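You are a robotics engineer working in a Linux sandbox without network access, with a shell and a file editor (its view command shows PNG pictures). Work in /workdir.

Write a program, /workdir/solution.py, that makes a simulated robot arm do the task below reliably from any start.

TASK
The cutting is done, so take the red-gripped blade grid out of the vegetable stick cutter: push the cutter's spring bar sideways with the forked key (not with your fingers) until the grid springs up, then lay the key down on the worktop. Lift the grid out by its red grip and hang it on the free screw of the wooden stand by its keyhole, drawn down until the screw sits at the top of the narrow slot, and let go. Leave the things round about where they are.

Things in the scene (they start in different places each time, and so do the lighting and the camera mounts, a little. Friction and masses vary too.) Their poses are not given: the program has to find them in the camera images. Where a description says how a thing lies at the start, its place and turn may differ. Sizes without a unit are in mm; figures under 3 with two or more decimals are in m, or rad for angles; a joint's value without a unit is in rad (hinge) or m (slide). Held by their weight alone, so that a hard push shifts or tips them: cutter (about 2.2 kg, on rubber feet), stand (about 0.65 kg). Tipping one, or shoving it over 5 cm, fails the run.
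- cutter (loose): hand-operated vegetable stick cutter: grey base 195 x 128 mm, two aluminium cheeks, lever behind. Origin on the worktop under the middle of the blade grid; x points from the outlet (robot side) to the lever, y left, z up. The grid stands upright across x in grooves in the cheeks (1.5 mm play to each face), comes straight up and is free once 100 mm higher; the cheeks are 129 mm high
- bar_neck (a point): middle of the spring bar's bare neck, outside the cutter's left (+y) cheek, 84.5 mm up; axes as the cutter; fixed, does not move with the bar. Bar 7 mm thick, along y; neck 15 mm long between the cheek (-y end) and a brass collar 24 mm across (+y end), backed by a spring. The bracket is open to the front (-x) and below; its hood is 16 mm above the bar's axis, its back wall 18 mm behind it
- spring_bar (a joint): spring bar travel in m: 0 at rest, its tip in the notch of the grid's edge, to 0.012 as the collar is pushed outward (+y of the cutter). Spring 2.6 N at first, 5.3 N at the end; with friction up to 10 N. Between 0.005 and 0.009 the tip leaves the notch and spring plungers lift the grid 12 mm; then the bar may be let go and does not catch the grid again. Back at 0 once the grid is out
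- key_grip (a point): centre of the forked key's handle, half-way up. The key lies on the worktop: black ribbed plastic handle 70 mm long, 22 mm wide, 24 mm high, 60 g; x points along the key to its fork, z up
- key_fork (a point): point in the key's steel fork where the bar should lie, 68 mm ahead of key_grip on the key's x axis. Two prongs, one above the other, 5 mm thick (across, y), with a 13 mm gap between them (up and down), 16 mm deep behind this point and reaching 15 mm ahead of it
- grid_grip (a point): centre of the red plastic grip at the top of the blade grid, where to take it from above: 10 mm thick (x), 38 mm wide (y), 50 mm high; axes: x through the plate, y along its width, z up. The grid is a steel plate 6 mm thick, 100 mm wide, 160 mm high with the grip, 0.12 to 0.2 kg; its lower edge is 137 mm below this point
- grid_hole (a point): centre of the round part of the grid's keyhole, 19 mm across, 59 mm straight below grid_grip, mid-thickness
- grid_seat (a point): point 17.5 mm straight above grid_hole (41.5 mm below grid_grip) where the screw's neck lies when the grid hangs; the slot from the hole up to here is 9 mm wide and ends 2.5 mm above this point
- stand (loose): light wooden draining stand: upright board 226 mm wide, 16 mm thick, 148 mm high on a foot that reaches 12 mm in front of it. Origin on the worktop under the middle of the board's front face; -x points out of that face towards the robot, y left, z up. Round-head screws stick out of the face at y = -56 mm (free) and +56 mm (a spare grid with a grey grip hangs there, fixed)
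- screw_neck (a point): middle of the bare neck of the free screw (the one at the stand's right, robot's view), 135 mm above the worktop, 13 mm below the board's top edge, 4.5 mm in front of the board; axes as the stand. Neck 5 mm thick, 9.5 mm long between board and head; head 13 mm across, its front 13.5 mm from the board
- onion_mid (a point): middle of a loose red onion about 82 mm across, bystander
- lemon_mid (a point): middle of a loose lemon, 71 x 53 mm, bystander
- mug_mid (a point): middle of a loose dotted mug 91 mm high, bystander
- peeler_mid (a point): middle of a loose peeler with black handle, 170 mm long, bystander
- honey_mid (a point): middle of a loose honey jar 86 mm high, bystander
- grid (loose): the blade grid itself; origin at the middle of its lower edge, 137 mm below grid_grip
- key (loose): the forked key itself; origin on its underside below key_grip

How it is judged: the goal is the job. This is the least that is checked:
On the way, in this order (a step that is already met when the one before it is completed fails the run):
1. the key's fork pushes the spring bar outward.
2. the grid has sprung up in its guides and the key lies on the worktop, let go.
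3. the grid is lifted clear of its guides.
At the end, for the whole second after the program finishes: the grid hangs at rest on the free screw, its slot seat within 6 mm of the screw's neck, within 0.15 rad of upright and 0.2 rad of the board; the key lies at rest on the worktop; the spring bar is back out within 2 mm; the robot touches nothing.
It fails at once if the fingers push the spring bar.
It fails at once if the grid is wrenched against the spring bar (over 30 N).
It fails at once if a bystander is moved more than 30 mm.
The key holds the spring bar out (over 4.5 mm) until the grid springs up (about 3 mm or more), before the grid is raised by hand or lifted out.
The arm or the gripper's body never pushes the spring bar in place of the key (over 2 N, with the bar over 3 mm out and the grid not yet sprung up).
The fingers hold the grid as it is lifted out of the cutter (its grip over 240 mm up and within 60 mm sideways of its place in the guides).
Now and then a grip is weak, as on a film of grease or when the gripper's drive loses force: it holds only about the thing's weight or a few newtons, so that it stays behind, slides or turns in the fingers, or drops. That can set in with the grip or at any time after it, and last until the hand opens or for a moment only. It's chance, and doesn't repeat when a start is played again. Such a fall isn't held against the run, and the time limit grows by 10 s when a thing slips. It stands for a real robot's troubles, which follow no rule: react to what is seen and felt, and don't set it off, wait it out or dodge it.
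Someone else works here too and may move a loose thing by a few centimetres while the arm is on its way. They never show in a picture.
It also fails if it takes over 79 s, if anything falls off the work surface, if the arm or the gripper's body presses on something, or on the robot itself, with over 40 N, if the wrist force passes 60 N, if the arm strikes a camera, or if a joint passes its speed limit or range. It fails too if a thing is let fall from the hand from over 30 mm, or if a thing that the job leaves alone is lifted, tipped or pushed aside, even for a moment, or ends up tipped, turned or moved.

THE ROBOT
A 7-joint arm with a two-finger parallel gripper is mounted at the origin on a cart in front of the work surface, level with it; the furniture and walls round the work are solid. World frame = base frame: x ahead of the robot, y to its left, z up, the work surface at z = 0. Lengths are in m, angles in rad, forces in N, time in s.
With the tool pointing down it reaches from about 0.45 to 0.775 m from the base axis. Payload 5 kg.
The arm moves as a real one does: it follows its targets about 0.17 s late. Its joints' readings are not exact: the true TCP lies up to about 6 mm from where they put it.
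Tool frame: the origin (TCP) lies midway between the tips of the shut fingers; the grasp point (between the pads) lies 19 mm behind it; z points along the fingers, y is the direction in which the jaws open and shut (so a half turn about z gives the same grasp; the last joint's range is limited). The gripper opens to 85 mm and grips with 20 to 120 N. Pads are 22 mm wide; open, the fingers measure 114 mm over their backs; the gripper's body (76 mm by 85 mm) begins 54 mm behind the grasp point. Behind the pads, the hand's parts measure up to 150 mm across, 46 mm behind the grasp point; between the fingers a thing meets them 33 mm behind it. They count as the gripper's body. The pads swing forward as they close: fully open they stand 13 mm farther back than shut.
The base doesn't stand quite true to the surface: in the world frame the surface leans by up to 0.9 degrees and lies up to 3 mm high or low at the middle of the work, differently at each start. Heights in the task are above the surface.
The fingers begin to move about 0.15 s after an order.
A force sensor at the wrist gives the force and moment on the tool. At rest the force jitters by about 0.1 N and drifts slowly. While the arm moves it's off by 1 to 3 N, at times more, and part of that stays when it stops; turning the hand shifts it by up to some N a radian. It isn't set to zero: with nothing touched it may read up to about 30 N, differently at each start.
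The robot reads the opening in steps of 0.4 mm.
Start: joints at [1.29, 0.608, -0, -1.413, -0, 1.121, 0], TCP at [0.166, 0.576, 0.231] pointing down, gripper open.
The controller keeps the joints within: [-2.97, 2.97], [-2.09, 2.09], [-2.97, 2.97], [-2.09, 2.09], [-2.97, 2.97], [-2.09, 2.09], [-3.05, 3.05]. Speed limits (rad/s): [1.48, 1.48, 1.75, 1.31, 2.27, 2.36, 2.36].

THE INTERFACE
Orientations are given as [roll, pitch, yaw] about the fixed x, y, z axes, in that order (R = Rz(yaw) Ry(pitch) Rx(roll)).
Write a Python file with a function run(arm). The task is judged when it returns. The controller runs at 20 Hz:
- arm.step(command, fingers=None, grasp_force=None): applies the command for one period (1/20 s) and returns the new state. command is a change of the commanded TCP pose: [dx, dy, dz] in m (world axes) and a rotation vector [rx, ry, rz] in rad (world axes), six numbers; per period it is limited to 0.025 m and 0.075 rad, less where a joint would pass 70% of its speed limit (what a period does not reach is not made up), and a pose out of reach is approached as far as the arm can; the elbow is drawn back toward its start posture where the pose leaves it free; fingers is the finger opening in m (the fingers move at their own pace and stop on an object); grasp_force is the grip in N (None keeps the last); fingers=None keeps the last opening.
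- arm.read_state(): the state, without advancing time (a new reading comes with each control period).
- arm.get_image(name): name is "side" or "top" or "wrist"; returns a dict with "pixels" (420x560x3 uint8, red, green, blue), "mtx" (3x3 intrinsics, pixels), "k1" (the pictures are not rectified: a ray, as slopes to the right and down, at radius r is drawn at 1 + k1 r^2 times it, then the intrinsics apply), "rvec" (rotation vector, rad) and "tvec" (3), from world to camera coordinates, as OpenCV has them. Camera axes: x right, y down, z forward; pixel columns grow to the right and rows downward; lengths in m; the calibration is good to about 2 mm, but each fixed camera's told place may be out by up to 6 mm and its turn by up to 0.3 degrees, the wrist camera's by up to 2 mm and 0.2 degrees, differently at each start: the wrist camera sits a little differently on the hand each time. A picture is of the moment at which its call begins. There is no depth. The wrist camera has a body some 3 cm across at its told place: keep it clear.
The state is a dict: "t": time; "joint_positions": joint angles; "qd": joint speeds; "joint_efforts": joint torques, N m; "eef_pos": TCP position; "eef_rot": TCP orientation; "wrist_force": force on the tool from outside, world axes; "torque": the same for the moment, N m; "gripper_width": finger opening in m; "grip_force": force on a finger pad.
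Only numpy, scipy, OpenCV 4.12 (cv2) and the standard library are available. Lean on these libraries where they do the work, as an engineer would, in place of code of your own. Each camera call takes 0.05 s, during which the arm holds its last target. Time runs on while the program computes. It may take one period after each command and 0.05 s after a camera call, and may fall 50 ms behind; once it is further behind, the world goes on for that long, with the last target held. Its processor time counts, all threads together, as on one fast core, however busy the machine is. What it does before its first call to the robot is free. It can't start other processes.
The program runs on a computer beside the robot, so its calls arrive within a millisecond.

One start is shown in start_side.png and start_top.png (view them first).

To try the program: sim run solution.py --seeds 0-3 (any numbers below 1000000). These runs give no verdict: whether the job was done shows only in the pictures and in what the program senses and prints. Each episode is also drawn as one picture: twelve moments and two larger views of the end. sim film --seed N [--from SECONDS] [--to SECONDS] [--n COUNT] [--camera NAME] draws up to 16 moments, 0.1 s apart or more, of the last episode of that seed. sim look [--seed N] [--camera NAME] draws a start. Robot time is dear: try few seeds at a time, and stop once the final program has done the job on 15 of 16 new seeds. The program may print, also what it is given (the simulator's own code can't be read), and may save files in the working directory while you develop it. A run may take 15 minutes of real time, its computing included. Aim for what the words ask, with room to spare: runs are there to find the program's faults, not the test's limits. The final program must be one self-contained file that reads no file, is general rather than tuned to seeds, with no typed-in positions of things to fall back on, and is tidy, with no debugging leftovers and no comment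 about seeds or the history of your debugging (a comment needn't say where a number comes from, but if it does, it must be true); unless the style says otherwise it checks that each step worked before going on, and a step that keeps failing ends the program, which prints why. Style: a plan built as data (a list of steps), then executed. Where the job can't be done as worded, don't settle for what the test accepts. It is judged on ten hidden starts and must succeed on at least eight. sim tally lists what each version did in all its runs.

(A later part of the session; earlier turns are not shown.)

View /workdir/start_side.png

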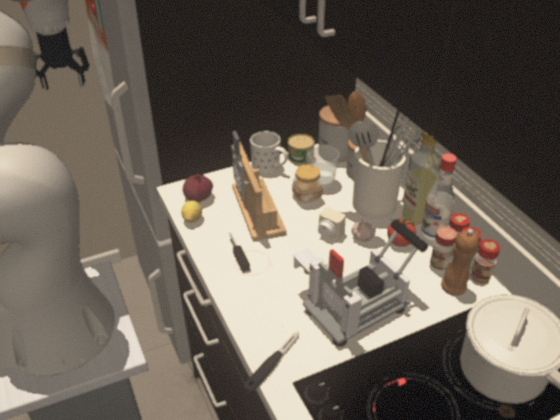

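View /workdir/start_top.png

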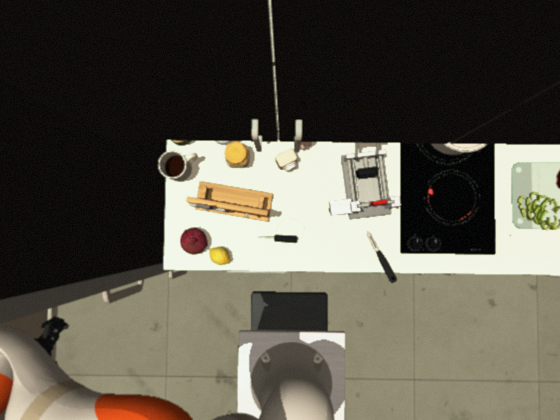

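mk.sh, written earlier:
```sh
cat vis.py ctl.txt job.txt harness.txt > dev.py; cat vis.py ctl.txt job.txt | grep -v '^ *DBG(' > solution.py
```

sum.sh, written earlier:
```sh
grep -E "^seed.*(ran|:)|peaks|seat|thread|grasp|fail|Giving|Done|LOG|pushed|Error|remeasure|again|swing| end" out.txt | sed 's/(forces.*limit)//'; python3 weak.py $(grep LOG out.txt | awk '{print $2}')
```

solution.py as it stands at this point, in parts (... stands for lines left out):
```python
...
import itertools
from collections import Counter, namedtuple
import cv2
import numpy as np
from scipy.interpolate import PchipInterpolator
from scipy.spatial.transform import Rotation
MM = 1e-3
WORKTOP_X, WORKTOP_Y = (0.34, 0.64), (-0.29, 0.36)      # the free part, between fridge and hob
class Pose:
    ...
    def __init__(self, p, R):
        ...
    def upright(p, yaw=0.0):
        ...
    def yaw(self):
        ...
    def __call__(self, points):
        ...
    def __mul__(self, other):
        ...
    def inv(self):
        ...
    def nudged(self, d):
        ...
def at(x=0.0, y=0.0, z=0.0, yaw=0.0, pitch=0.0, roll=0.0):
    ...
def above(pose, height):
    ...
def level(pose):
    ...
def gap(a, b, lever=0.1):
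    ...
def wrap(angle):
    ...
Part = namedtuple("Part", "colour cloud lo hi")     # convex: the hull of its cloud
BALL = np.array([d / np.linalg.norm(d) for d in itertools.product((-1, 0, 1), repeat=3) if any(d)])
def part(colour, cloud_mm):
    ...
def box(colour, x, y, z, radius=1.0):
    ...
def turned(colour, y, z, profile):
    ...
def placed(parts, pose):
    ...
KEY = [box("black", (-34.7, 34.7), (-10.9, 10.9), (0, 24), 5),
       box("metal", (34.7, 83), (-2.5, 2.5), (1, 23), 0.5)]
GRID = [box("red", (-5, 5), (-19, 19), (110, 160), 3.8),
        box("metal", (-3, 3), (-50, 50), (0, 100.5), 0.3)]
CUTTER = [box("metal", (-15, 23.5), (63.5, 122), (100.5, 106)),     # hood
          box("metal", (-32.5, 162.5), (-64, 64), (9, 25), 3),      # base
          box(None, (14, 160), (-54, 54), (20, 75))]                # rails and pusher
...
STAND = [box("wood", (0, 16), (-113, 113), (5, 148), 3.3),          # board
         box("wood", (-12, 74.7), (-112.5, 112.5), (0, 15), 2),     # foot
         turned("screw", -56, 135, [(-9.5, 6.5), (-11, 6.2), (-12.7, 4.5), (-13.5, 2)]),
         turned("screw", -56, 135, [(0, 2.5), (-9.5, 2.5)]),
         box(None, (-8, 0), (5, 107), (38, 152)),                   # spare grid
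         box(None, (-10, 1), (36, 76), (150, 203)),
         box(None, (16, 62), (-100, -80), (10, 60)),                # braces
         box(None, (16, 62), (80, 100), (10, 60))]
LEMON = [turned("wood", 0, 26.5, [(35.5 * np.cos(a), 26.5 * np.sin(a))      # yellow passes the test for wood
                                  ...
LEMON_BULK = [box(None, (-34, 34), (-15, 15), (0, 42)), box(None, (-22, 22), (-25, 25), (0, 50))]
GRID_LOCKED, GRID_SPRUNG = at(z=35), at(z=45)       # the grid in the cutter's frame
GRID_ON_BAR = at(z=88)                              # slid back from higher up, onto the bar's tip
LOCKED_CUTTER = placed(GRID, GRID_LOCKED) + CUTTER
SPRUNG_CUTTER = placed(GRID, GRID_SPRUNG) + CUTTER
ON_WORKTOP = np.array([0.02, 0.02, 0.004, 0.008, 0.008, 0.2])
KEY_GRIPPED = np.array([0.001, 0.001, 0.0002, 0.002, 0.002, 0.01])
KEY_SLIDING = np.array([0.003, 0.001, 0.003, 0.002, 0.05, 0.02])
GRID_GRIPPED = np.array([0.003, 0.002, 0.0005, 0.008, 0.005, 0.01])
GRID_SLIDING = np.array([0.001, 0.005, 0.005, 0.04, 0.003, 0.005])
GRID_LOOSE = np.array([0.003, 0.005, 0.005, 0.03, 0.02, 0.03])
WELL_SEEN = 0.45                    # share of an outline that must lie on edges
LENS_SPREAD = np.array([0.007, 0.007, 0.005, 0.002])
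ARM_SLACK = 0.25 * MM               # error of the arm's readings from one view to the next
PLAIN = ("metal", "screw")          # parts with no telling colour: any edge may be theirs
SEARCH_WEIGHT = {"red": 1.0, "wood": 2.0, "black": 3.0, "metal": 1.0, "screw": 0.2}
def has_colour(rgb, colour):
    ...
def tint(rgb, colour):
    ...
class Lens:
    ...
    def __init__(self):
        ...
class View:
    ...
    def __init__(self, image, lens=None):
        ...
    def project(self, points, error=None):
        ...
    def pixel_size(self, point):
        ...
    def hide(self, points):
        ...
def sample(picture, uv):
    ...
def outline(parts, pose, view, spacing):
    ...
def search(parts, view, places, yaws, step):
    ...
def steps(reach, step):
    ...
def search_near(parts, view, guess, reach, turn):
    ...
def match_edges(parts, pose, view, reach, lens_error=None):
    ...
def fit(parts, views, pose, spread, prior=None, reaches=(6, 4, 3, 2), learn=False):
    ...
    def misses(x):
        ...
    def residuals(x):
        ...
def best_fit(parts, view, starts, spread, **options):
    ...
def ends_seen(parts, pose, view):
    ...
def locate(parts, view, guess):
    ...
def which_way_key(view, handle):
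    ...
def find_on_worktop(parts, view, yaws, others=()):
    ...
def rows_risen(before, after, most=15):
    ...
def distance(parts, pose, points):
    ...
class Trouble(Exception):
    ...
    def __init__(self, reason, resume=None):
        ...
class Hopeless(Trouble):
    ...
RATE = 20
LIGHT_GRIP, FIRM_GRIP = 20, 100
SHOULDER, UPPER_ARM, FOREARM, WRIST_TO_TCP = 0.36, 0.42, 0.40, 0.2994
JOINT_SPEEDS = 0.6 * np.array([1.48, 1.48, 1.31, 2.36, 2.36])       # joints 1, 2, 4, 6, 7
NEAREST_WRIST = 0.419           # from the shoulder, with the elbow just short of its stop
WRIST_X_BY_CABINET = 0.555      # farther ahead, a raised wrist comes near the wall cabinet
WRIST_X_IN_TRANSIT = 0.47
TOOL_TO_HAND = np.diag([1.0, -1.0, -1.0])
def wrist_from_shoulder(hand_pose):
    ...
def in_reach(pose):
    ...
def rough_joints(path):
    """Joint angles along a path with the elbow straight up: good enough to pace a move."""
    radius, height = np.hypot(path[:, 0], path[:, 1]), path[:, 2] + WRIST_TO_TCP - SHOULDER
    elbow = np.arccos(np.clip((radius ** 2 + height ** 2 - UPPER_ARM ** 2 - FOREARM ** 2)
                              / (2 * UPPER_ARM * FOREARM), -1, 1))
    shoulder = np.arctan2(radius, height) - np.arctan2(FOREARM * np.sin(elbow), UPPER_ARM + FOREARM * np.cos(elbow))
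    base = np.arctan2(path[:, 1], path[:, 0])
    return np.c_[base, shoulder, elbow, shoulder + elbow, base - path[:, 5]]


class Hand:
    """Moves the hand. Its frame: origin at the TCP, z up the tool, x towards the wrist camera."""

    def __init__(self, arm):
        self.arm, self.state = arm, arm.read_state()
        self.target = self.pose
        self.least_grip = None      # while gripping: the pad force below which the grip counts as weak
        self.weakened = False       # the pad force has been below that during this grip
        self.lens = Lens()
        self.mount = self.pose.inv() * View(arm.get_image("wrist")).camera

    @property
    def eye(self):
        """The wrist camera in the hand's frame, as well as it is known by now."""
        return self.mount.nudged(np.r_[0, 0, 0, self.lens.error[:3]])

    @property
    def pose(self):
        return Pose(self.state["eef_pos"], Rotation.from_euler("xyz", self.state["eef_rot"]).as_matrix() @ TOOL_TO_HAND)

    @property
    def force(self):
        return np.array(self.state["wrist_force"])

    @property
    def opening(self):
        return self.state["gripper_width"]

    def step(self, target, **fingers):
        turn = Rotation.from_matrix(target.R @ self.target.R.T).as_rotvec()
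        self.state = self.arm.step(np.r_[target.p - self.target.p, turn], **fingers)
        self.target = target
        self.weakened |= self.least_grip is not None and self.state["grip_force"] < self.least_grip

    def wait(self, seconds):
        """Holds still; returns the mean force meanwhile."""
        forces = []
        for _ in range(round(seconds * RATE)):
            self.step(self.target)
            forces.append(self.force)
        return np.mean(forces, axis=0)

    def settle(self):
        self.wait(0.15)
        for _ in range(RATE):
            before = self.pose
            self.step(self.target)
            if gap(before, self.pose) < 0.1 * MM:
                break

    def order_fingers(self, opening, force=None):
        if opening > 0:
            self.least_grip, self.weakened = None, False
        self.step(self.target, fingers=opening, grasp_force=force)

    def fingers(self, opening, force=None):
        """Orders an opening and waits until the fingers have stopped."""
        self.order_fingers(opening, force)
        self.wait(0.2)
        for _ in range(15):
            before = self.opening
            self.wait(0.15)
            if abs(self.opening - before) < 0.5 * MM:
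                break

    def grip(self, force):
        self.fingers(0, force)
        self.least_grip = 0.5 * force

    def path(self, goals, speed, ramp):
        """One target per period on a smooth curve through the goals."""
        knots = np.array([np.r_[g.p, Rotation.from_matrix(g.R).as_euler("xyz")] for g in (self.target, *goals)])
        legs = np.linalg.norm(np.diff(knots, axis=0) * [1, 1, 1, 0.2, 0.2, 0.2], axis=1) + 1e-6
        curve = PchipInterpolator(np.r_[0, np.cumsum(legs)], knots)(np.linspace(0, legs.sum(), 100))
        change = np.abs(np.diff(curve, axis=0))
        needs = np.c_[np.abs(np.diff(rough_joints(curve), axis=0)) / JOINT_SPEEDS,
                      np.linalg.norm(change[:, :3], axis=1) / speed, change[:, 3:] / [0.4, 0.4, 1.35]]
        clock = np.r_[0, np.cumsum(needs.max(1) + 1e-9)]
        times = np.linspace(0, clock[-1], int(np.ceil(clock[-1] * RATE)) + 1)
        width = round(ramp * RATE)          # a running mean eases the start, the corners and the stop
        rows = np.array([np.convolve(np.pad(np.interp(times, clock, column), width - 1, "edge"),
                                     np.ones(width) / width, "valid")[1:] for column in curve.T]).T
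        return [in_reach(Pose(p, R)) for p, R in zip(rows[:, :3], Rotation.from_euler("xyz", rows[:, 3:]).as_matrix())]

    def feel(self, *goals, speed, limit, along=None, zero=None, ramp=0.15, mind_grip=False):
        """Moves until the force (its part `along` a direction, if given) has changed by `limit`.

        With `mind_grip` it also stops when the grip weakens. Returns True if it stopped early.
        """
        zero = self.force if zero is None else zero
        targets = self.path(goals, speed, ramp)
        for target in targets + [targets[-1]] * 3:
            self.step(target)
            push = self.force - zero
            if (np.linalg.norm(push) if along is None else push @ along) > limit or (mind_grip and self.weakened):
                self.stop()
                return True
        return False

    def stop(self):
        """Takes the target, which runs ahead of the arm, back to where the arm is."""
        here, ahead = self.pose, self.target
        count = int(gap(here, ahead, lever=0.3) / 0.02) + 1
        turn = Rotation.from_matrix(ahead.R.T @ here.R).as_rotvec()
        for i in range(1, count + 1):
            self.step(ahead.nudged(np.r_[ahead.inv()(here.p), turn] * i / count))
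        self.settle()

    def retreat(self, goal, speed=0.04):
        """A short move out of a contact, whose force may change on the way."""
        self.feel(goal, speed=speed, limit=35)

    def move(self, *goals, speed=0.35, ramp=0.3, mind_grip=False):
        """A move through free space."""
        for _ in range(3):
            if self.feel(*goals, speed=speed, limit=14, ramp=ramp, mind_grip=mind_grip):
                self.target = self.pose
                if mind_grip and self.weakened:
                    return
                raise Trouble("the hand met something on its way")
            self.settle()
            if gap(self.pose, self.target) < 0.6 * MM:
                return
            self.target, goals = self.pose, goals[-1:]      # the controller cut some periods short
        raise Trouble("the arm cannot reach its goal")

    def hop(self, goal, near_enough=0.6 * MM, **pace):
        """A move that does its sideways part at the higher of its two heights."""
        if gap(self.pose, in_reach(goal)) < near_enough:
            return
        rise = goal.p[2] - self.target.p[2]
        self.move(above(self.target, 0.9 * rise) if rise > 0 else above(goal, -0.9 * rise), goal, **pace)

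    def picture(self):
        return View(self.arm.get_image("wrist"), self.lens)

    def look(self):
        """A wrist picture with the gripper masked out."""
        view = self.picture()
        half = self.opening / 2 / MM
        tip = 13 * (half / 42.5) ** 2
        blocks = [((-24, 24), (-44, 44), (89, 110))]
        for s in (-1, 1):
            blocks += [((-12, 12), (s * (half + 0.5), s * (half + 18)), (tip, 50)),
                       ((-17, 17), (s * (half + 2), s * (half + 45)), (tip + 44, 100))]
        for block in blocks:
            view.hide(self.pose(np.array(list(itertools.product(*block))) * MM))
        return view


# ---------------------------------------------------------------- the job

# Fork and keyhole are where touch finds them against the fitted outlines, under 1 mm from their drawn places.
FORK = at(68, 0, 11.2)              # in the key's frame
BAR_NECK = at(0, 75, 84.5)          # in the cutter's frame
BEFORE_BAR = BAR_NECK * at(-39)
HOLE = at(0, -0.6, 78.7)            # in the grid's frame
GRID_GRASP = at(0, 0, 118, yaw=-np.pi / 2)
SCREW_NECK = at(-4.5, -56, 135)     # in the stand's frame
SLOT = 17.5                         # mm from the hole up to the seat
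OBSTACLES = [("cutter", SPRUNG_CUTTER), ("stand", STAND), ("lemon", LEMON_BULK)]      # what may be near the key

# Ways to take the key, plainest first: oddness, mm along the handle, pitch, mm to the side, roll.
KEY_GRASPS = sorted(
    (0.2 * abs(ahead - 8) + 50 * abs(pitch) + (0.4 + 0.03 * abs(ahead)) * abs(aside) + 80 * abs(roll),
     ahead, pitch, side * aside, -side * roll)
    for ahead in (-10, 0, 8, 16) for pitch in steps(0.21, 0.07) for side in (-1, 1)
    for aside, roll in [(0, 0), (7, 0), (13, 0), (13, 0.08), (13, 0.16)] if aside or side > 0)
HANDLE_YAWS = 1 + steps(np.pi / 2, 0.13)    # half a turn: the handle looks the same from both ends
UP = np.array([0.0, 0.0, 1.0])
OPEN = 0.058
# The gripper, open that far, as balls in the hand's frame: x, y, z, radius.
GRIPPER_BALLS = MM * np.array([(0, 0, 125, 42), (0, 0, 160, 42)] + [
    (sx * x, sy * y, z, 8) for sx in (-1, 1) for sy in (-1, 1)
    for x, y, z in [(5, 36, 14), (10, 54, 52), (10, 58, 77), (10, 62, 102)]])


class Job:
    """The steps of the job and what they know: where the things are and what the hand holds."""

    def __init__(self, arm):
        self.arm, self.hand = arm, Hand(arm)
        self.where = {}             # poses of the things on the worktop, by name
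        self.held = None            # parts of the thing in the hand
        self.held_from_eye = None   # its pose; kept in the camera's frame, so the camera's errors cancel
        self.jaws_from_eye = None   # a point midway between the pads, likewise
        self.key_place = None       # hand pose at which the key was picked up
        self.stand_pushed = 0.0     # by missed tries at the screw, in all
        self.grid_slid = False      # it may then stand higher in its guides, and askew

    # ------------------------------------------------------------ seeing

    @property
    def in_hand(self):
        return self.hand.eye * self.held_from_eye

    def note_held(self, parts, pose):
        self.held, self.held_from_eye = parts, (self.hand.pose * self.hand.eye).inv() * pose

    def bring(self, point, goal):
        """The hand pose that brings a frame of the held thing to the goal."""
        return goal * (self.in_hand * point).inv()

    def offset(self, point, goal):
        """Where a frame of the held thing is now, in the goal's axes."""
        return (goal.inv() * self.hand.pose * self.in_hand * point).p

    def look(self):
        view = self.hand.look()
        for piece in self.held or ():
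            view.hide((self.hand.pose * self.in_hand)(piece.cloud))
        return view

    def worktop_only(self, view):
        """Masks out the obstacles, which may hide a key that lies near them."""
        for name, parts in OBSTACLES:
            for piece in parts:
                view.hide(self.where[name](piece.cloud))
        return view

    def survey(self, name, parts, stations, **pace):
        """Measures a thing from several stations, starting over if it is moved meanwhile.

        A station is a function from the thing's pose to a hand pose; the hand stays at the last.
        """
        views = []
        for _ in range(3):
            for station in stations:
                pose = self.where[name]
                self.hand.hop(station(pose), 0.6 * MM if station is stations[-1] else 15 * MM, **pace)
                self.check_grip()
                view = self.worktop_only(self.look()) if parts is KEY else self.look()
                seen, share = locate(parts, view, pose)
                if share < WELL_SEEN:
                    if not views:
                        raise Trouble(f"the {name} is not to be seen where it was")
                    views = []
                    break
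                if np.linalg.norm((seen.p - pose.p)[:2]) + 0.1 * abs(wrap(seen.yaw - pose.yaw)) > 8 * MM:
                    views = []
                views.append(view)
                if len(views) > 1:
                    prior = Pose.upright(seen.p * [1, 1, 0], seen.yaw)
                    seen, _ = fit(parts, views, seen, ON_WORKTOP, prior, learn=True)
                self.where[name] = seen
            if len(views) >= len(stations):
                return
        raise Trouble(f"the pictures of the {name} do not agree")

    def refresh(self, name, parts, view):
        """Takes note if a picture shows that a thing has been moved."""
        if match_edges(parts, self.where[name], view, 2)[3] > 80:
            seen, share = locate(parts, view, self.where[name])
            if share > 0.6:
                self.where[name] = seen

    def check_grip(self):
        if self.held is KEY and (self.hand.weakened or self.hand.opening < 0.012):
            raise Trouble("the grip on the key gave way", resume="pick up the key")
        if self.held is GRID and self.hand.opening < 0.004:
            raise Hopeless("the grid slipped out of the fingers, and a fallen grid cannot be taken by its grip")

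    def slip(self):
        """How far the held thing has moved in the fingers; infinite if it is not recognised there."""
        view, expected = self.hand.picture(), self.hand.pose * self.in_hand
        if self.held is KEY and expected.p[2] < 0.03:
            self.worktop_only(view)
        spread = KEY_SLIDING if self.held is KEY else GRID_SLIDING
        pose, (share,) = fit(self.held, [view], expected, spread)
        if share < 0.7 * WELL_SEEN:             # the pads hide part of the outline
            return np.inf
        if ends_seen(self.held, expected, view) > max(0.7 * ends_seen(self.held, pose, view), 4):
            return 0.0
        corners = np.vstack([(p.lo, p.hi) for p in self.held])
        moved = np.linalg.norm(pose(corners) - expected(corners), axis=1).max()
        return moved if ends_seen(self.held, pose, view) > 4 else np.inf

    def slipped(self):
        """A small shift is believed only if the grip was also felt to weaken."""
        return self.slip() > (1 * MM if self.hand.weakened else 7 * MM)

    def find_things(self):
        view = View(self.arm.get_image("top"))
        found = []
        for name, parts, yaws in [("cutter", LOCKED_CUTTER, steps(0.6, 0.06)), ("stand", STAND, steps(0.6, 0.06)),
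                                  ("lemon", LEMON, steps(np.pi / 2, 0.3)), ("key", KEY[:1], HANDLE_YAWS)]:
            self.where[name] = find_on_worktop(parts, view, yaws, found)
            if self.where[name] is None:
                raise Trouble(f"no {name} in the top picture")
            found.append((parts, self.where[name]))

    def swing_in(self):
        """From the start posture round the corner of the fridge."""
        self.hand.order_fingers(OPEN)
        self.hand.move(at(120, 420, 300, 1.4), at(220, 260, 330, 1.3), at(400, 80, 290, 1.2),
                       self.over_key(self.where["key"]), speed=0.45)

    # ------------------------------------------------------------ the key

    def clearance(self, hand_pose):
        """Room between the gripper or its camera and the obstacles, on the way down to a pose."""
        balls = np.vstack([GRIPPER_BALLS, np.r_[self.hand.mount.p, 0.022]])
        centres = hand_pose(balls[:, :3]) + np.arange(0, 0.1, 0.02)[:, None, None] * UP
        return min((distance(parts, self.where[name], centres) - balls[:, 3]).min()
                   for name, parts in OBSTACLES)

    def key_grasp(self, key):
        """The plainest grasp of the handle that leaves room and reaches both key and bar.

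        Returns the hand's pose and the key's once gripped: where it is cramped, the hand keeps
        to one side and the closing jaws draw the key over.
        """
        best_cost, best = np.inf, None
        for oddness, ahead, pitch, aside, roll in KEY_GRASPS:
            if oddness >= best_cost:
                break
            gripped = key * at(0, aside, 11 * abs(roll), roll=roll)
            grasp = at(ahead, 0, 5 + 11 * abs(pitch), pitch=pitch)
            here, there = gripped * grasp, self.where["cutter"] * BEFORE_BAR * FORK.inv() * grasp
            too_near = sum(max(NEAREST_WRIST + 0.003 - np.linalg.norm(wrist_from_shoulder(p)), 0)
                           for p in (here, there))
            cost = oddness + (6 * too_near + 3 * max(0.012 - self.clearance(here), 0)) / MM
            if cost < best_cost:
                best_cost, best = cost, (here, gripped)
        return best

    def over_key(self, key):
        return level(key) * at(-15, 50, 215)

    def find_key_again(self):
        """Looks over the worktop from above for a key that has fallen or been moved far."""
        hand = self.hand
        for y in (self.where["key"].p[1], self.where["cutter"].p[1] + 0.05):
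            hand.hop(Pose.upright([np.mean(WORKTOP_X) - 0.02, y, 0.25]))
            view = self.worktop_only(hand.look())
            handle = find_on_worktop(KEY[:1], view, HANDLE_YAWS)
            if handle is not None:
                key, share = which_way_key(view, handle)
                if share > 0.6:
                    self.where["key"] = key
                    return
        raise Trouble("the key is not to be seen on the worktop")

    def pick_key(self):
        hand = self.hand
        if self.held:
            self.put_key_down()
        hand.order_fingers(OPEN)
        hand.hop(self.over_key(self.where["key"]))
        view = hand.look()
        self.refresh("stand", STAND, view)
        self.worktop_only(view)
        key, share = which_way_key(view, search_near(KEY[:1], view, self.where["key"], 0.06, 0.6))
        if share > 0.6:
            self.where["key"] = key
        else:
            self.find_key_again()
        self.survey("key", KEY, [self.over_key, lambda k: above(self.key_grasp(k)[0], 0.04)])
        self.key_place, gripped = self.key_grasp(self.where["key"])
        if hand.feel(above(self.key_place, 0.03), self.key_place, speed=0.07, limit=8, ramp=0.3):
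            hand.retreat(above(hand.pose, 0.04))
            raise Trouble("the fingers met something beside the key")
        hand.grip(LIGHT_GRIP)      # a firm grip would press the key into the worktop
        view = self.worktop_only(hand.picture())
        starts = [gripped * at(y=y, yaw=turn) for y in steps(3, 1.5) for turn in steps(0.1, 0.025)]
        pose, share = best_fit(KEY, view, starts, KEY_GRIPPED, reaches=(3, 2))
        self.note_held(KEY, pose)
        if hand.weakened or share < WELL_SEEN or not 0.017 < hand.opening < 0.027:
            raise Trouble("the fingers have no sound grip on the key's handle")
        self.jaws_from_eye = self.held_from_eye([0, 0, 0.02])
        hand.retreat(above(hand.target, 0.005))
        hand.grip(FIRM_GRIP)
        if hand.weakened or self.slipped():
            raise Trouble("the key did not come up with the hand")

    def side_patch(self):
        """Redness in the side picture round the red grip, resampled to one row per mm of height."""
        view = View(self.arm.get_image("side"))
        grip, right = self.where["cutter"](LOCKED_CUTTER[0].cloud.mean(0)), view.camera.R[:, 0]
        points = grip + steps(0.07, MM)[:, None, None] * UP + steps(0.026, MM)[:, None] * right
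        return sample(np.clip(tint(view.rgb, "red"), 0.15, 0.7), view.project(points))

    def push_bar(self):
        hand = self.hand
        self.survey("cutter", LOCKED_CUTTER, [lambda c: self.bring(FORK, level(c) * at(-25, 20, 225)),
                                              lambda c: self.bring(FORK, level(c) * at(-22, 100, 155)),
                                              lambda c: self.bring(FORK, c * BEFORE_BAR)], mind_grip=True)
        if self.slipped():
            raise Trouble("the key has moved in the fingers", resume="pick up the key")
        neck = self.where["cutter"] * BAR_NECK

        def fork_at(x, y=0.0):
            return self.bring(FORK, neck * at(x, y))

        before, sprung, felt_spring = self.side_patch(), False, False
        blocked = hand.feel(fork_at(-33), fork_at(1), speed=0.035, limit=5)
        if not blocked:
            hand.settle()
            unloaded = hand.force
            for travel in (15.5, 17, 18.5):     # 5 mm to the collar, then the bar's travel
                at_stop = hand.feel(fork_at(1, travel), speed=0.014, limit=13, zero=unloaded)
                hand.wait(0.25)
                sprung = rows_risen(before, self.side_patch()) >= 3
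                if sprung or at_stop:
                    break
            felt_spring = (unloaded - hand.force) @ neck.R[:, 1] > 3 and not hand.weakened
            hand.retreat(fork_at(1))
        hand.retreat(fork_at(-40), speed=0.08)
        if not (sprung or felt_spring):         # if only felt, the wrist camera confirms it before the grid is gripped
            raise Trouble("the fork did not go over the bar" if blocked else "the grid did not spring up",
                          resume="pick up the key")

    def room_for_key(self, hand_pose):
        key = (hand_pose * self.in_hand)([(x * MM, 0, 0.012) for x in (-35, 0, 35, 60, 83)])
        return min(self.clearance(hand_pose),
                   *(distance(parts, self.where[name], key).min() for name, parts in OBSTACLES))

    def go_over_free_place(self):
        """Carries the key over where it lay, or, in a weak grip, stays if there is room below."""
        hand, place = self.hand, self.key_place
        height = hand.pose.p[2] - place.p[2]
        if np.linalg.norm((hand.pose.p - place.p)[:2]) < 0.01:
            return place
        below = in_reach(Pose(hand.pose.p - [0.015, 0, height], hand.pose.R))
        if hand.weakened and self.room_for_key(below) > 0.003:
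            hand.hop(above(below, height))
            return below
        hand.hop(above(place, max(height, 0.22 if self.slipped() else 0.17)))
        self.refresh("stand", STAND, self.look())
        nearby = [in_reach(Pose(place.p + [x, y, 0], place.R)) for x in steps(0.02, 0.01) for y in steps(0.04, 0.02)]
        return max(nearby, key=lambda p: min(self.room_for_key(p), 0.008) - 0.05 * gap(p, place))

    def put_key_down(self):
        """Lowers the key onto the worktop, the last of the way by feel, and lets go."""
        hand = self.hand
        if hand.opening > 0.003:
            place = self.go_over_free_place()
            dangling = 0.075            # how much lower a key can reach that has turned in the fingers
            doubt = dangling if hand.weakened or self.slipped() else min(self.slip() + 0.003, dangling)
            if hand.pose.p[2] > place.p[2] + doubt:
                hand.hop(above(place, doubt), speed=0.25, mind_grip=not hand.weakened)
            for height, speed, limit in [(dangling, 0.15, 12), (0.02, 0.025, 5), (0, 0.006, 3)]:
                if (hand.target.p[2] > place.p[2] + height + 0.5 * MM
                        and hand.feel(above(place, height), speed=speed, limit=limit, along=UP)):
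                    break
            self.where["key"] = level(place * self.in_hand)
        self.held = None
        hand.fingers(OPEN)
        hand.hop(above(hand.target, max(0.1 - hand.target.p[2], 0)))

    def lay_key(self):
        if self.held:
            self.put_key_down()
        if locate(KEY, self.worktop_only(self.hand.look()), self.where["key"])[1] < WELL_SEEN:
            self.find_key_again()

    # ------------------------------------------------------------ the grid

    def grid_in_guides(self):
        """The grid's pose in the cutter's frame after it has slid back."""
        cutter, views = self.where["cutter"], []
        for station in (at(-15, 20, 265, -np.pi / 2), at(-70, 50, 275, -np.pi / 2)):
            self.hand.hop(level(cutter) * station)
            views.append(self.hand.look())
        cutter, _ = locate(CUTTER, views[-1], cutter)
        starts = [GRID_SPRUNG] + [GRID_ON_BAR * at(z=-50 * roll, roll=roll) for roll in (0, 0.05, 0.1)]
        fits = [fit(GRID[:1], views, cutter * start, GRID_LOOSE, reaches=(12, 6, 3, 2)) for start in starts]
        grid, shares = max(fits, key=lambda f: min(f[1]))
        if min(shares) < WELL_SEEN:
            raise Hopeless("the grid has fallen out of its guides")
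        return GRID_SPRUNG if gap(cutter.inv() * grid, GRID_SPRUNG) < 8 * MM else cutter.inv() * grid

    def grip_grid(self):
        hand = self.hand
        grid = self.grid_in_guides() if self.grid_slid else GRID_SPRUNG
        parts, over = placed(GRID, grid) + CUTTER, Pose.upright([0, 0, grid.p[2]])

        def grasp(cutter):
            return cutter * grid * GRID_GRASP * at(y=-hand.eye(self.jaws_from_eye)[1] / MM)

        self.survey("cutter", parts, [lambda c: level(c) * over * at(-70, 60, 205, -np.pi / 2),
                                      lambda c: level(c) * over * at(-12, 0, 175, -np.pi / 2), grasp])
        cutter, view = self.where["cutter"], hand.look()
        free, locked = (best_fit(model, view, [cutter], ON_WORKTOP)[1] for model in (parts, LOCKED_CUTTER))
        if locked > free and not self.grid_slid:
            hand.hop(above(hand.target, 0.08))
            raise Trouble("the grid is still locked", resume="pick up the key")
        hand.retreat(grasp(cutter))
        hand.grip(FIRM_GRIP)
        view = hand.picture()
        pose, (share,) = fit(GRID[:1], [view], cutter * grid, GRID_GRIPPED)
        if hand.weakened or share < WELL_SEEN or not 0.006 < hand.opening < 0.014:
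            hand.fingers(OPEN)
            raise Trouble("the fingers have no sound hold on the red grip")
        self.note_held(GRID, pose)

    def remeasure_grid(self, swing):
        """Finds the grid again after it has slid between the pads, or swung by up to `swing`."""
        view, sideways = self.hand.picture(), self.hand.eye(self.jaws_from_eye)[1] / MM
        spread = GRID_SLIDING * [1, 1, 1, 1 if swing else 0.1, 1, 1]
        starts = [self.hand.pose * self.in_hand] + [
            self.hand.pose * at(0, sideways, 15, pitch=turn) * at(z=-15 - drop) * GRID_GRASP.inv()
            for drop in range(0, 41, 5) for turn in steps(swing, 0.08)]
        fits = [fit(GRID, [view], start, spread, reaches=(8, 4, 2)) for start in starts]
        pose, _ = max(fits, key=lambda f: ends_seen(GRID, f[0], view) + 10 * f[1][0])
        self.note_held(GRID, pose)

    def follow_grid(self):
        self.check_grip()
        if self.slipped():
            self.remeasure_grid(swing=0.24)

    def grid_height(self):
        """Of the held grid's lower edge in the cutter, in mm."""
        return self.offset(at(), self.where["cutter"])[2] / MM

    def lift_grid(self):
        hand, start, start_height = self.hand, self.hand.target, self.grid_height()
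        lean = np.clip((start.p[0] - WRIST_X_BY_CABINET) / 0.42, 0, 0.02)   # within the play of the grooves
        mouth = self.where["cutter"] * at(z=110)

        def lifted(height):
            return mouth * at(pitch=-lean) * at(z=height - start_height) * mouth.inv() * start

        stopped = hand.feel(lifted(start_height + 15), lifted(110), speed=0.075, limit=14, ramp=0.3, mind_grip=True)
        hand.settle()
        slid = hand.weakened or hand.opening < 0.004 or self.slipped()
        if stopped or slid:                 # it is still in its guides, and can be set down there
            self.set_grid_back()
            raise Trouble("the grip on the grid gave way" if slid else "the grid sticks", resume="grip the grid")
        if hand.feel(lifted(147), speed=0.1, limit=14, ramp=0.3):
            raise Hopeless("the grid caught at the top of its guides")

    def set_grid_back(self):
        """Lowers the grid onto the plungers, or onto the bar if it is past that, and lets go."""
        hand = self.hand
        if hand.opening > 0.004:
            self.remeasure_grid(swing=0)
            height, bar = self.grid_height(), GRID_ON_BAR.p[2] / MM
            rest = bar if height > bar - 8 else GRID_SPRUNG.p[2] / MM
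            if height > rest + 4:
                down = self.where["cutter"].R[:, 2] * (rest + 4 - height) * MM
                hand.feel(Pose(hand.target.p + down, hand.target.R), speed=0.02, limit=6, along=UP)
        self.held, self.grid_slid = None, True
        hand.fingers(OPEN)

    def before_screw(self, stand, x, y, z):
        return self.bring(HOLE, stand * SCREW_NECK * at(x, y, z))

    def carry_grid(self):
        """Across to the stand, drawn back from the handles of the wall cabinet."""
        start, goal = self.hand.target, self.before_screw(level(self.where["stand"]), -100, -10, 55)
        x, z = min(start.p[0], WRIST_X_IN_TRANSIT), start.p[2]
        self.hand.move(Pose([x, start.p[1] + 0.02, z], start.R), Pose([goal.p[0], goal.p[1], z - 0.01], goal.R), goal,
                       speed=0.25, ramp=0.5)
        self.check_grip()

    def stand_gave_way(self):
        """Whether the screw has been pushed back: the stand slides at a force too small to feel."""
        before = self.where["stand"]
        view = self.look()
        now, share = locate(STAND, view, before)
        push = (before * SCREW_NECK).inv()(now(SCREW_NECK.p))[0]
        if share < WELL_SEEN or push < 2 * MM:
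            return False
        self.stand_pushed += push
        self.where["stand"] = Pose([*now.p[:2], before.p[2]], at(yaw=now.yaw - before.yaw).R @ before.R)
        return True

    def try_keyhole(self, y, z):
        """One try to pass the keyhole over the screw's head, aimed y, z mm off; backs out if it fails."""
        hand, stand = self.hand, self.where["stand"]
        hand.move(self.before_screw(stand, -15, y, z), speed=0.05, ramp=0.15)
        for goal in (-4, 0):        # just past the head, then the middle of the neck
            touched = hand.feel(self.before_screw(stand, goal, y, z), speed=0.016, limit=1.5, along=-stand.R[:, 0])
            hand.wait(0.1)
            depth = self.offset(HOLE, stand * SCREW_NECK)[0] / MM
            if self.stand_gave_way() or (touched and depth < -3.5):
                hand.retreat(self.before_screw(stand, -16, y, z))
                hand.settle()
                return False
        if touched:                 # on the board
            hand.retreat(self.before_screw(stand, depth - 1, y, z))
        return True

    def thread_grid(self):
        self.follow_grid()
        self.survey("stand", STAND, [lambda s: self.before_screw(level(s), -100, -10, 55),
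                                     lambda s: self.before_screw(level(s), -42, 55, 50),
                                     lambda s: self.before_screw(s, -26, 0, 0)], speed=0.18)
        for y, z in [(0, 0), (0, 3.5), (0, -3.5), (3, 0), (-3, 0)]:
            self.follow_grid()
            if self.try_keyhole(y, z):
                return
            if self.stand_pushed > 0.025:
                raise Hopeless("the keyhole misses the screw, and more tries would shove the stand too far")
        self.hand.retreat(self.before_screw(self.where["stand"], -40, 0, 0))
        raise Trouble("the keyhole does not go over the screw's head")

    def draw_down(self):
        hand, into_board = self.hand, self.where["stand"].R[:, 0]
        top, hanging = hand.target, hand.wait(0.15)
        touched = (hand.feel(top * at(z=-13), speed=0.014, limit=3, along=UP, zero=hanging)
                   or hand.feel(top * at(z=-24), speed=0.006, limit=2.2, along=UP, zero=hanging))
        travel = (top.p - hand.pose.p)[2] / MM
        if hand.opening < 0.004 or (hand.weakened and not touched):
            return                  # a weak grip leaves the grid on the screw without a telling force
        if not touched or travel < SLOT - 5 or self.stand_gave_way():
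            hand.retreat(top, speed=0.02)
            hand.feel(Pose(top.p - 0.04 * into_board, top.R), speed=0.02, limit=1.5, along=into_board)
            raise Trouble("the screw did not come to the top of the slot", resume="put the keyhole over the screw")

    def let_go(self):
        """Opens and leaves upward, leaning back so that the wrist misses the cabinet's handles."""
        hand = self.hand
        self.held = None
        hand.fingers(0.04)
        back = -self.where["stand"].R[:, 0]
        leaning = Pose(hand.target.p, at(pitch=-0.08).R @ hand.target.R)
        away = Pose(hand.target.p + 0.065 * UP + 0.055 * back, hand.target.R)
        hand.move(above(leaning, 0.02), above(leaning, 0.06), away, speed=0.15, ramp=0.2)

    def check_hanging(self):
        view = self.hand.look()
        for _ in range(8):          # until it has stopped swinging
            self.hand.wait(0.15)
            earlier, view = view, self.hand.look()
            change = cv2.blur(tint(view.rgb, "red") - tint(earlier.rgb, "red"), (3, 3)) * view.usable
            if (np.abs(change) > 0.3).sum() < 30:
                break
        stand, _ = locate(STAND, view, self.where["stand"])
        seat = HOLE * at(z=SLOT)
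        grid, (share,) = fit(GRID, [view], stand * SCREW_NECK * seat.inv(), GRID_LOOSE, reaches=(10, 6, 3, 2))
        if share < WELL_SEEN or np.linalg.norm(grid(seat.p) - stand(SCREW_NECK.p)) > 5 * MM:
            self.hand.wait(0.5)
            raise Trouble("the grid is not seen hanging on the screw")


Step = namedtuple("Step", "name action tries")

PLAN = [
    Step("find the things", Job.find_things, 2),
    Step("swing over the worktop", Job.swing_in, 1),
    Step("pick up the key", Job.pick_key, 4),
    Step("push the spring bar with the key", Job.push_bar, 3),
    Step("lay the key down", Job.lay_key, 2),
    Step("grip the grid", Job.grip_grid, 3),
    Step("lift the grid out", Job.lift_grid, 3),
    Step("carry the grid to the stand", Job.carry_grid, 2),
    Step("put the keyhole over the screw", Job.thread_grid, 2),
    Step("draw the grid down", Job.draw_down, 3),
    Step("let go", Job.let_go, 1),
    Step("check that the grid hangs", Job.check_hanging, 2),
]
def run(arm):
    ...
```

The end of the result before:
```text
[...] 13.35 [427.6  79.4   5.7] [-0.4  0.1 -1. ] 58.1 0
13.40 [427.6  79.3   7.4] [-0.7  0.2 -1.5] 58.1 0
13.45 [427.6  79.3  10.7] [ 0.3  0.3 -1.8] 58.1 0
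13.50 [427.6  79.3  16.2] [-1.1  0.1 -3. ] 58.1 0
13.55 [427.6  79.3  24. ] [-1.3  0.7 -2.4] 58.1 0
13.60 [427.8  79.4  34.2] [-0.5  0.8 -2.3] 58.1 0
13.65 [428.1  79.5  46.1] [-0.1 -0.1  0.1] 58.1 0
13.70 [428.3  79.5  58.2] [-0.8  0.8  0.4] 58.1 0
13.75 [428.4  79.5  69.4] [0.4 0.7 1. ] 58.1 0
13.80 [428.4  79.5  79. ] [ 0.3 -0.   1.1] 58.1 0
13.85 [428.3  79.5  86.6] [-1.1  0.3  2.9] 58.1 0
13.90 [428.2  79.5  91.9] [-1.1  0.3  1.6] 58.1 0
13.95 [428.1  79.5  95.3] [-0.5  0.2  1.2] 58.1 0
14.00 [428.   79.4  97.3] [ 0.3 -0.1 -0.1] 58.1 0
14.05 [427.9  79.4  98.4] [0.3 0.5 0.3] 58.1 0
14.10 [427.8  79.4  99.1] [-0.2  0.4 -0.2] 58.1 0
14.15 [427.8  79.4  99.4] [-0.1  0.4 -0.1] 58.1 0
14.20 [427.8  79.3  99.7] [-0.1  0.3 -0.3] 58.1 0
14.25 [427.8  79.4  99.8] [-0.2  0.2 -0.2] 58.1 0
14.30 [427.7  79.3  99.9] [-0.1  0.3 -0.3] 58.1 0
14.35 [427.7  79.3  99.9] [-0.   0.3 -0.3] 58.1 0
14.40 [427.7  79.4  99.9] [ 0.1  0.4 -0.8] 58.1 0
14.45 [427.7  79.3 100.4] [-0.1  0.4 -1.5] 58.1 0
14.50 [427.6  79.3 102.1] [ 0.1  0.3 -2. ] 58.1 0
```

```bash
cd /workdir && cp job.txt job_v18.txt && cp ctl.txt ctl_v18.txt && sed -n '/def pick_key/,/def side_patch/p;/def grip_grid/,/def remeasure_grid/p;/def lift_grid/,/def before_screw/p' job.txt; grep -n 'resume=' job.txt; cat inj.py
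```

```text
    def pick_key(self):
        hand = self.hand
        if self.held:
            self.put_key_down()
        hand.order_fingers(OPEN)
        hand.hop(self.over_key(self.where["key"]))
        view = hand.look()
        self.refresh("stand", STAND, view)
        self.worktop_only(view)
        key, share = which_way_key(view, search_near(KEY[:1], view, self.where["key"], 0.06, 0.6))
        DBG('way', view, KEY, key, share)
        if share > 0.6:
            self.where["key"] = key
        else:
            self.find_key_again()
        self.survey("key", KEY, [self.over_key, lambda k: above(self.key_grasp(k)[0], 0.04)])
        self.key_place, gripped = self.key_grasp(self.where["key"])
        DBG('grasp', None, None, self.where['key'].inv() * self.key_place, self.clearance(self.key_place))
        if hand.feel(above(self.key_place, 0.03), self.key_place, speed=0.07, limit=8, ramp=0.3):
            hand.retreat(above(hand.pose, 0.04))
            raise Trouble("the fingers met something beside the key")
        hand.grip(LIGHT_GRIP)      # a firm grip would press the key into the worktop
        view = self.worktop_only(hand.picture())
        starts = [gripped * at(y=y, yaw=turn) for y in steps(3, 1.5) for turn in steps(0.1, 0.025)]
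        pose, share = best_fit(KEY, view, starts, KEY_GRIPPED, reaches=(3, 2))
        self.note_held(KEY, pose)
        DBG('keyheld', view, KEY, pose, share, self.in_hand, hand.opening, hand.state['grip_force'])
        if hand.weakened or share < WELL_SEEN or not 0.017 < hand.opening < 0.027:
            raise Trouble("the fingers have no sound grip on the key's handle")
        self.jaws_from_eye = self.held_from_eye([0, 0, 0.02])
        hand.retreat(above(hand.target, 0.005))
        hand.grip(FIRM_GRIP)
        if hand.weakened or self.slipped():
            raise Trouble("the key did not come up with the hand")

    def side_patch(self):
    def grip_grid(self):
        hand = self.hand
        grid = self.grid_in_guides() if self.grid_slid else GRID_SPRUNG
        parts, over = placed(GRID, grid) + CUTTER, Pose.upright([0, 0, grid.p[2]])

        def grasp(cutter):
            return cutter * grid * GRID_GRASP * at(y=-hand.eye(self.jaws_from_eye)[1] / MM)

        self.survey("cutter", parts, [lambda c: level(c) * over * at(-70, 60, 205, -np.pi / 2),
                                      lambda c: level(c) * over * at(-12, 0, 175, -np.pi / 2), grasp])
        cutter, view = self.where["cutter"], hand.look()
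        free, locked = (best_fit(model, view, [cutter], ON_WORKTOP)[1] for model in (parts, LOCKED_CUTTER))
        DBG('sprung?', None, None, None, free, locked)
        if locked > free and not self.grid_slid:
            hand.hop(above(hand.target, 0.08))
            raise Trouble("the grid is still locked", resume="pick up the key")
        hand.retreat(grasp(cutter))
        hand.grip(FIRM_GRIP)
        view = hand.picture()
        pose, (share,) = fit(GRID[:1], [view], cutter * grid, GRID_GRIPPED)
        if hand.weakened or share < WELL_SEEN or not 0.006 < hand.opening < 0.014:
            hand.fingers(OPEN)
            raise Trouble("the fingers have no sound hold on the red grip")
        self.note_held(GRID, pose)
        DBG('gridheld', view, GRID, pose, share, self.in_hand * HOLE, hand.opening, hand.state['grip_force'])

    def remeasure_grid(self, swing):
    def lift_grid(self):
        hand, start, start_height = self.hand, self.hand.target, self.grid_height()
        lean = np.clip((start.p[0] - WRIST_X_BY_CABINET) / 0.42, 0, 0.02)   # within the play of the grooves
        mouth = self.where["cutter"] * at(z=110)

        def lifted(height):
            return mouth * at(pitch=-lean) * at(z=height - start_height) * mouth.inv() * start

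        stopped = hand.feel(lifted(start_height + 15), lifted(110), speed=0.075, limit=14, ramp=0.3, mind_grip=True)
        hand.settle()
        slid = hand.weakened or hand.opening < 0.004 or self.slipped()
        if stopped or slid:                 # it is still in its guides, and can be set down there
            self.set_grid_back()
            raise Trouble("the grip on the grid gave way" if slid else "the grid sticks", resume="grip the grid")
        if hand.feel(lifted(147), speed=0.1, limit=14, ramp=0.3):
            raise Hopeless("the grid caught at the top of its guides")

    def set_grid_back(self):
        """Lowers the grid onto the plungers, or onto the bar if it is past that, and lets go."""
        hand = self.hand
        if hand.opening > 0.004:
            self.remeasure_grid(swing=0)
            height, bar = self.grid_height(), GRID_ON_BAR.p[2] / MM
            rest = bar if height > bar - 8 else GRID_SPRUNG.p[2] / MM
            if height > rest + 4:
                down = self.where["cutter"].R[:, 2] * (rest + 4 - height) * MM
                hand.feel(Pose(hand.target.p + down, hand.target.R), speed=0.02, limit=6, along=UP)
        self.held, self.grid_slid = None, True
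        hand.fingers(OPEN)

    def before_screw(self, stand, x, y, z):
114:            raise Trouble("the grip on the key gave way", resume="pick up the key")
251:            raise Trouble("the key has moved in the fingers", resume="pick up the key")
274:                          resume="pick up the key")
353:            raise Trouble("the grid is still locked", resume="pick up the key")
398:            raise Trouble("the grip on the grid gave way" if slid else "the grid sticks", resume="grip the grid")
482:            raise Trouble("the screw did not come to the top of the slot", resume="put the keyhole over the screw")
s=open('dev.py').read()
H='''
_done=set()
def once(k):
    if k in _done: return False
    _done.add(k);print('INJECT',k);return True
'''
a=s+H+'''
_st=Hand.step
def st(self,t,**k):
    if self.least_grip and self.opening>.015 and t.p[2]>.21 and t.yaw<.7 and once('drop key'): k=dict(fingers=.03);_st(self,t,**k);[_st(self,t) for i in range(6)];k=dict(fingers=0)
    _st(self,t,**k)
Hand.step=st
'''
open('injA.py','w').write(a)
b=s+H+'''
_st=Hand.step
def st(self,t,**k):
    if self.least_grip and self.opening<.015 and t.p[2]>.222 and once('weak grid'): self.weakened=True
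    _st(self,t,**k)
Hand.step=st
_sv=Job.survey
def sv(self,name,*a,**k):
    if name!='key' and once('move '+name): self.where[name]=self.where[name]*at(-20,25,yaw=.1)
    _sv(self,name,*a,**k)
    if name=='stand' and once('bad z'): self.where[name]=self.where[name]*at(z=5)
Job.survey=sv
'''
open('injB.py','w').write(b)
```

```bash
cd /workdir && cat > ed.py <<'EOF'
def sub(f,pairs):
    s=open(f).read()
    for a,b in pairs:
        assert s.count(a)>=1,a
        s=s.replace(a,b)
    open(f,'w').write(s)
sub('ctl.txt',[("        self.least_grip = 0.5 * force\n","        self.least_grip = 0.5 * force\n        self.step(self.target)\n")])
sub('job.txt',[
('resume="pick up the key"','resume="reach for the key"'),
("    def pick_key(self):","    def reach_for_key(self):"),
("self.key_place, gripped = self.key_grasp(","self.key_place, self.key_gripped = self.key_grasp("),
('''beside the key")
        hand.grip(LIGHT_GRIP)      # a firm''','''beside the key")

    def grip_key(self):
        hand = self.hand
        hand.grip(LIGHT_GRIP)       # a firm'''),
("starts = [gripped * at(y=y","starts = [self.key_gripped * at(y=y"),
('''        if hand.weakened or share < WELL_SEEN or not 0.017 < hand.opening < 0.027:
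            raise Trouble("the fingers have no sound grip on the key's handle")
''','''        if share < WELL_SEEN or not 0.017 < hand.opening < 0.027:
            raise Trouble("the key's handle is not between the fingers", resume="reach for the key")
'''),
('''        hand.retreat(above(hand.target, 0.005))
        hand.grip(FIRM_GRIP)
        if hand.weakened or self.slipped():
            raise Trouble("the key did not come up with the hand")
''','''        if not hand.weakened:
            hand.retreat(above(hand.target, 0.005))
            hand.grip(FIRM_GRIP)
        if hand.weakened:
            hand.feel(self.key_place, speed=0.006, limit=3, along=UP)
            self.held = None
            hand.fingers(OPEN)
            hand.retreat(self.key_place)
            raise Trouble("the grip on the key is weak")
        if self.slipped():
            raise Trouble("the key did not come up with the hand", resume="reach for the key")
'''),
('''    def grip_grid(self):
        hand = self.hand
        grid = self.grid_in_guides() if self.grid_slid else GRID_SPRUNG
        parts, over = placed(GRID, grid) + CUTTER, Pose.upright([0, 0, grid.p[2]])

        def grasp(cutter):
            return cutter * grid * GRID_GRASP * at(y=-hand.eye(self.jaws_from_eye)[1] / MM)

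''','''    def grid_grasp(self, cutter):
        return cutter * self.grid_in_cutter * GRID_GRASP * at(y=-self.hand.eye(self.jaws_from_eye)[1] / MM)

    def reach_for_grid(self):
        hand = self.hand
        if self.grid_slid:
            self.grid_in_cutter = self.grid_in_guides()
        parts, over = placed(GRID, self.grid_in_cutter) + CUTTER, Pose.upright(self.grid_in_cutter.p * UP)
'''),
("-np.pi / 2), grasp])","-np.pi / 2), self.grid_grasp])"),
('''        hand.retreat(grasp(cutter))
''','''
    def grip_grid(self):
        hand, cutter = self.hand, self.where["cutter"]
        hand.retreat(self.grid_grasp(cutter))
'''),
("[view], cutter * grid, GRID_GRIPPED)","[view], cutter * self.grid_in_cutter, GRID_GRIPPED)"),
('''        if hand.weakened or share < WELL_SEEN or not 0.006 < hand.opening < 0.014:
            hand.fingers(OPEN)
            raise Trouble("the fingers have no sound hold on the red grip")
''','''        if share < WELL_SEEN or not 0.006 < hand.opening < 0.014:
            hand.fingers(OPEN)
            raise Trouble("the red grip is not between the fingers", resume="reach for the grid")
        if hand.weakened:
            hand.fingers(OPEN)
            raise Trouble("the grip on the grid is weak")
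'''),
('''            self.set_grid_back()
            raise Trouble("the grip on the grid gave way" if slid else "the grid sticks", resume="grip the grid")
''','''            self.grid_slid |= hand.pose.p[2] > start.p[2] + 0.02
            self.set_grid_back()
            raise Trouble("the grip on the grid gave way" if slid else "the grid sticks",
                          resume="grip the grid" if slid and not self.grid_slid else "reach for the grid")
'''),
("        self.held, self.grid_slid = None, True\n","        self.held = None\n"),
('''        self.stand_pushed = 0.0 ''','''        self.key_gripped = None     # where the key should lie once the jaws have closed there
        self.grid_in_cutter = GRID_SPRUNG
        self.stand_pushed = 0.0 '''),
("# it may then stand higher in its guides, and askew","# back from well up its guides: it may then stand higher, and askew"),
('''    Step("pick up the key", Job.pick_key, 4),
''','''    Step("reach for the key", Job.reach_for_key, 3),
    Step("grip the key", Job.grip_key, 5),
'''),
('''    Step("grip the grid", Job.grip_grid, 3),
    Step("lift the grid out", Job.lift_grid, 3),''','''    Step("reach for the grid", Job.reach_for_grid, 3),
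    Step("grip the grid", Job.grip_grid, 5),
    Step("lift the grid out", Job.lift_grid, 4),'''),
])
EOF
python3 ed.py && sh mk.sh && awk 'length>120' solution.py
cat > inj2.py <<'EOF'
s=open('dev.py').read()
open('injD.py','w').write(s+'''
_done=set()
def once(k):
    if k in _done: return False
    _done.add(k);print('INJECT',k);return True
_st=Hand.step
def st(self,t,**k):
    if self.least_grip and self.least_grip>20:
        if self.opening>.015 and once('weak key'): self.weakened=True
        if self.opening<.015 and once('weak grid'): self.weakened=True
        if self.opening<.015 and t.p[2]>.180 and once('weak grid low'): self.weakened=True
    _st(self,t,**k)
Hand.step=st
''')
EOF
python3 inj2.py; sim run injD.py --seeds 303 > out.txt; sh sum.sh; grep -E 'held' out.txt
```

```text
seed 303: ran (58.52 s, 2.97 s of it while the program computed)
  peaks : {'wrist_N': 16.01, 'joint_speed': 0.59}
    5.4 grasp <[ 8.  13.5  6.6] [-80.  70.  -6.]> 0.0103
    INJECT weak key
    'grip the key' failed, trying again: the grip on the key is weak
    20.9 pushed 15.5 7 [-0.91 -5.33 -0.29]
    34.6 sprung? 0.8165 0.7282
    INJECT weak grid
    'grip the grid' failed, trying again: the grip on the grid is weak
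    INJECT weak grid low
    38.6 remeasure <[ 492.5 -143.7   53. ] [  -1.   10. -109.]> [0.81] <[  0.8  -1.2 -39. ] [  -0.    3. 1571.]>
    'lift the grid out' failed, trying again: the grip on the grid gave way
    50.3 thread False -4.231
    50.4 gaveway <[530.4 165.9  -1.4] [  -2.   -0. -121.]> 0.9155 -0.4009
    51.1 thread False -0.171
    51.2 gaveway <[530.7 166.   -2.2] [  -3.    3. -122.]> 0.9452 0.1581
    54.5 seat True 21.54 [-0.64 -0.62  5.62]
    54.7 gaveway <[530.6 165.5  -2.9] [   1.    0. -120.]> 0.9254 -0.06006
    57.2 end <[520.2 113.8  36. ] [  20.    2. -124.]> 0.9663 <[-0.5 -0.2 -0.3] [24. -5. -1.]> <[ 0.5 -0.4 -0.1] [2. 4. 1.]>
    Done: the grid hangs on the stand and the key lies on the worktop.
    LOG r_22168918
seed 303 drawn, picture: /workdir/pics/film_55_303.png
    7.2 keyheld <[432.7  -8.4   0.5] [ -81.    1. 1285.]> 0.7208 <[-7.6 -0.5 -6.4] [ -1. -70.  18.]> 0.02212 19.36
    11.1 keyheld <[432.7  -8.2   0.5] [ -81.    1. 1285.]> 0.7078 <[-7.4 -0.5 -6.4] [ -1. -70.  17.]> 0.02212 19.52
    37.5 gridheld <[ 492.9 -143.7   43.5] [  -1.    8. -110.]> 0.8784 <[  0.7  -1.  -39.2] [  -0.    1. 1570.]> 0.009 97.3
    41.0 gridheld <[ 492.9 -142.5   43.6] [  -3.    7. -110.]> 0.6933 <[ -0.6  -1.2 -39.1] [  -2.    0. 1570.]> 0.009 97.29
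```

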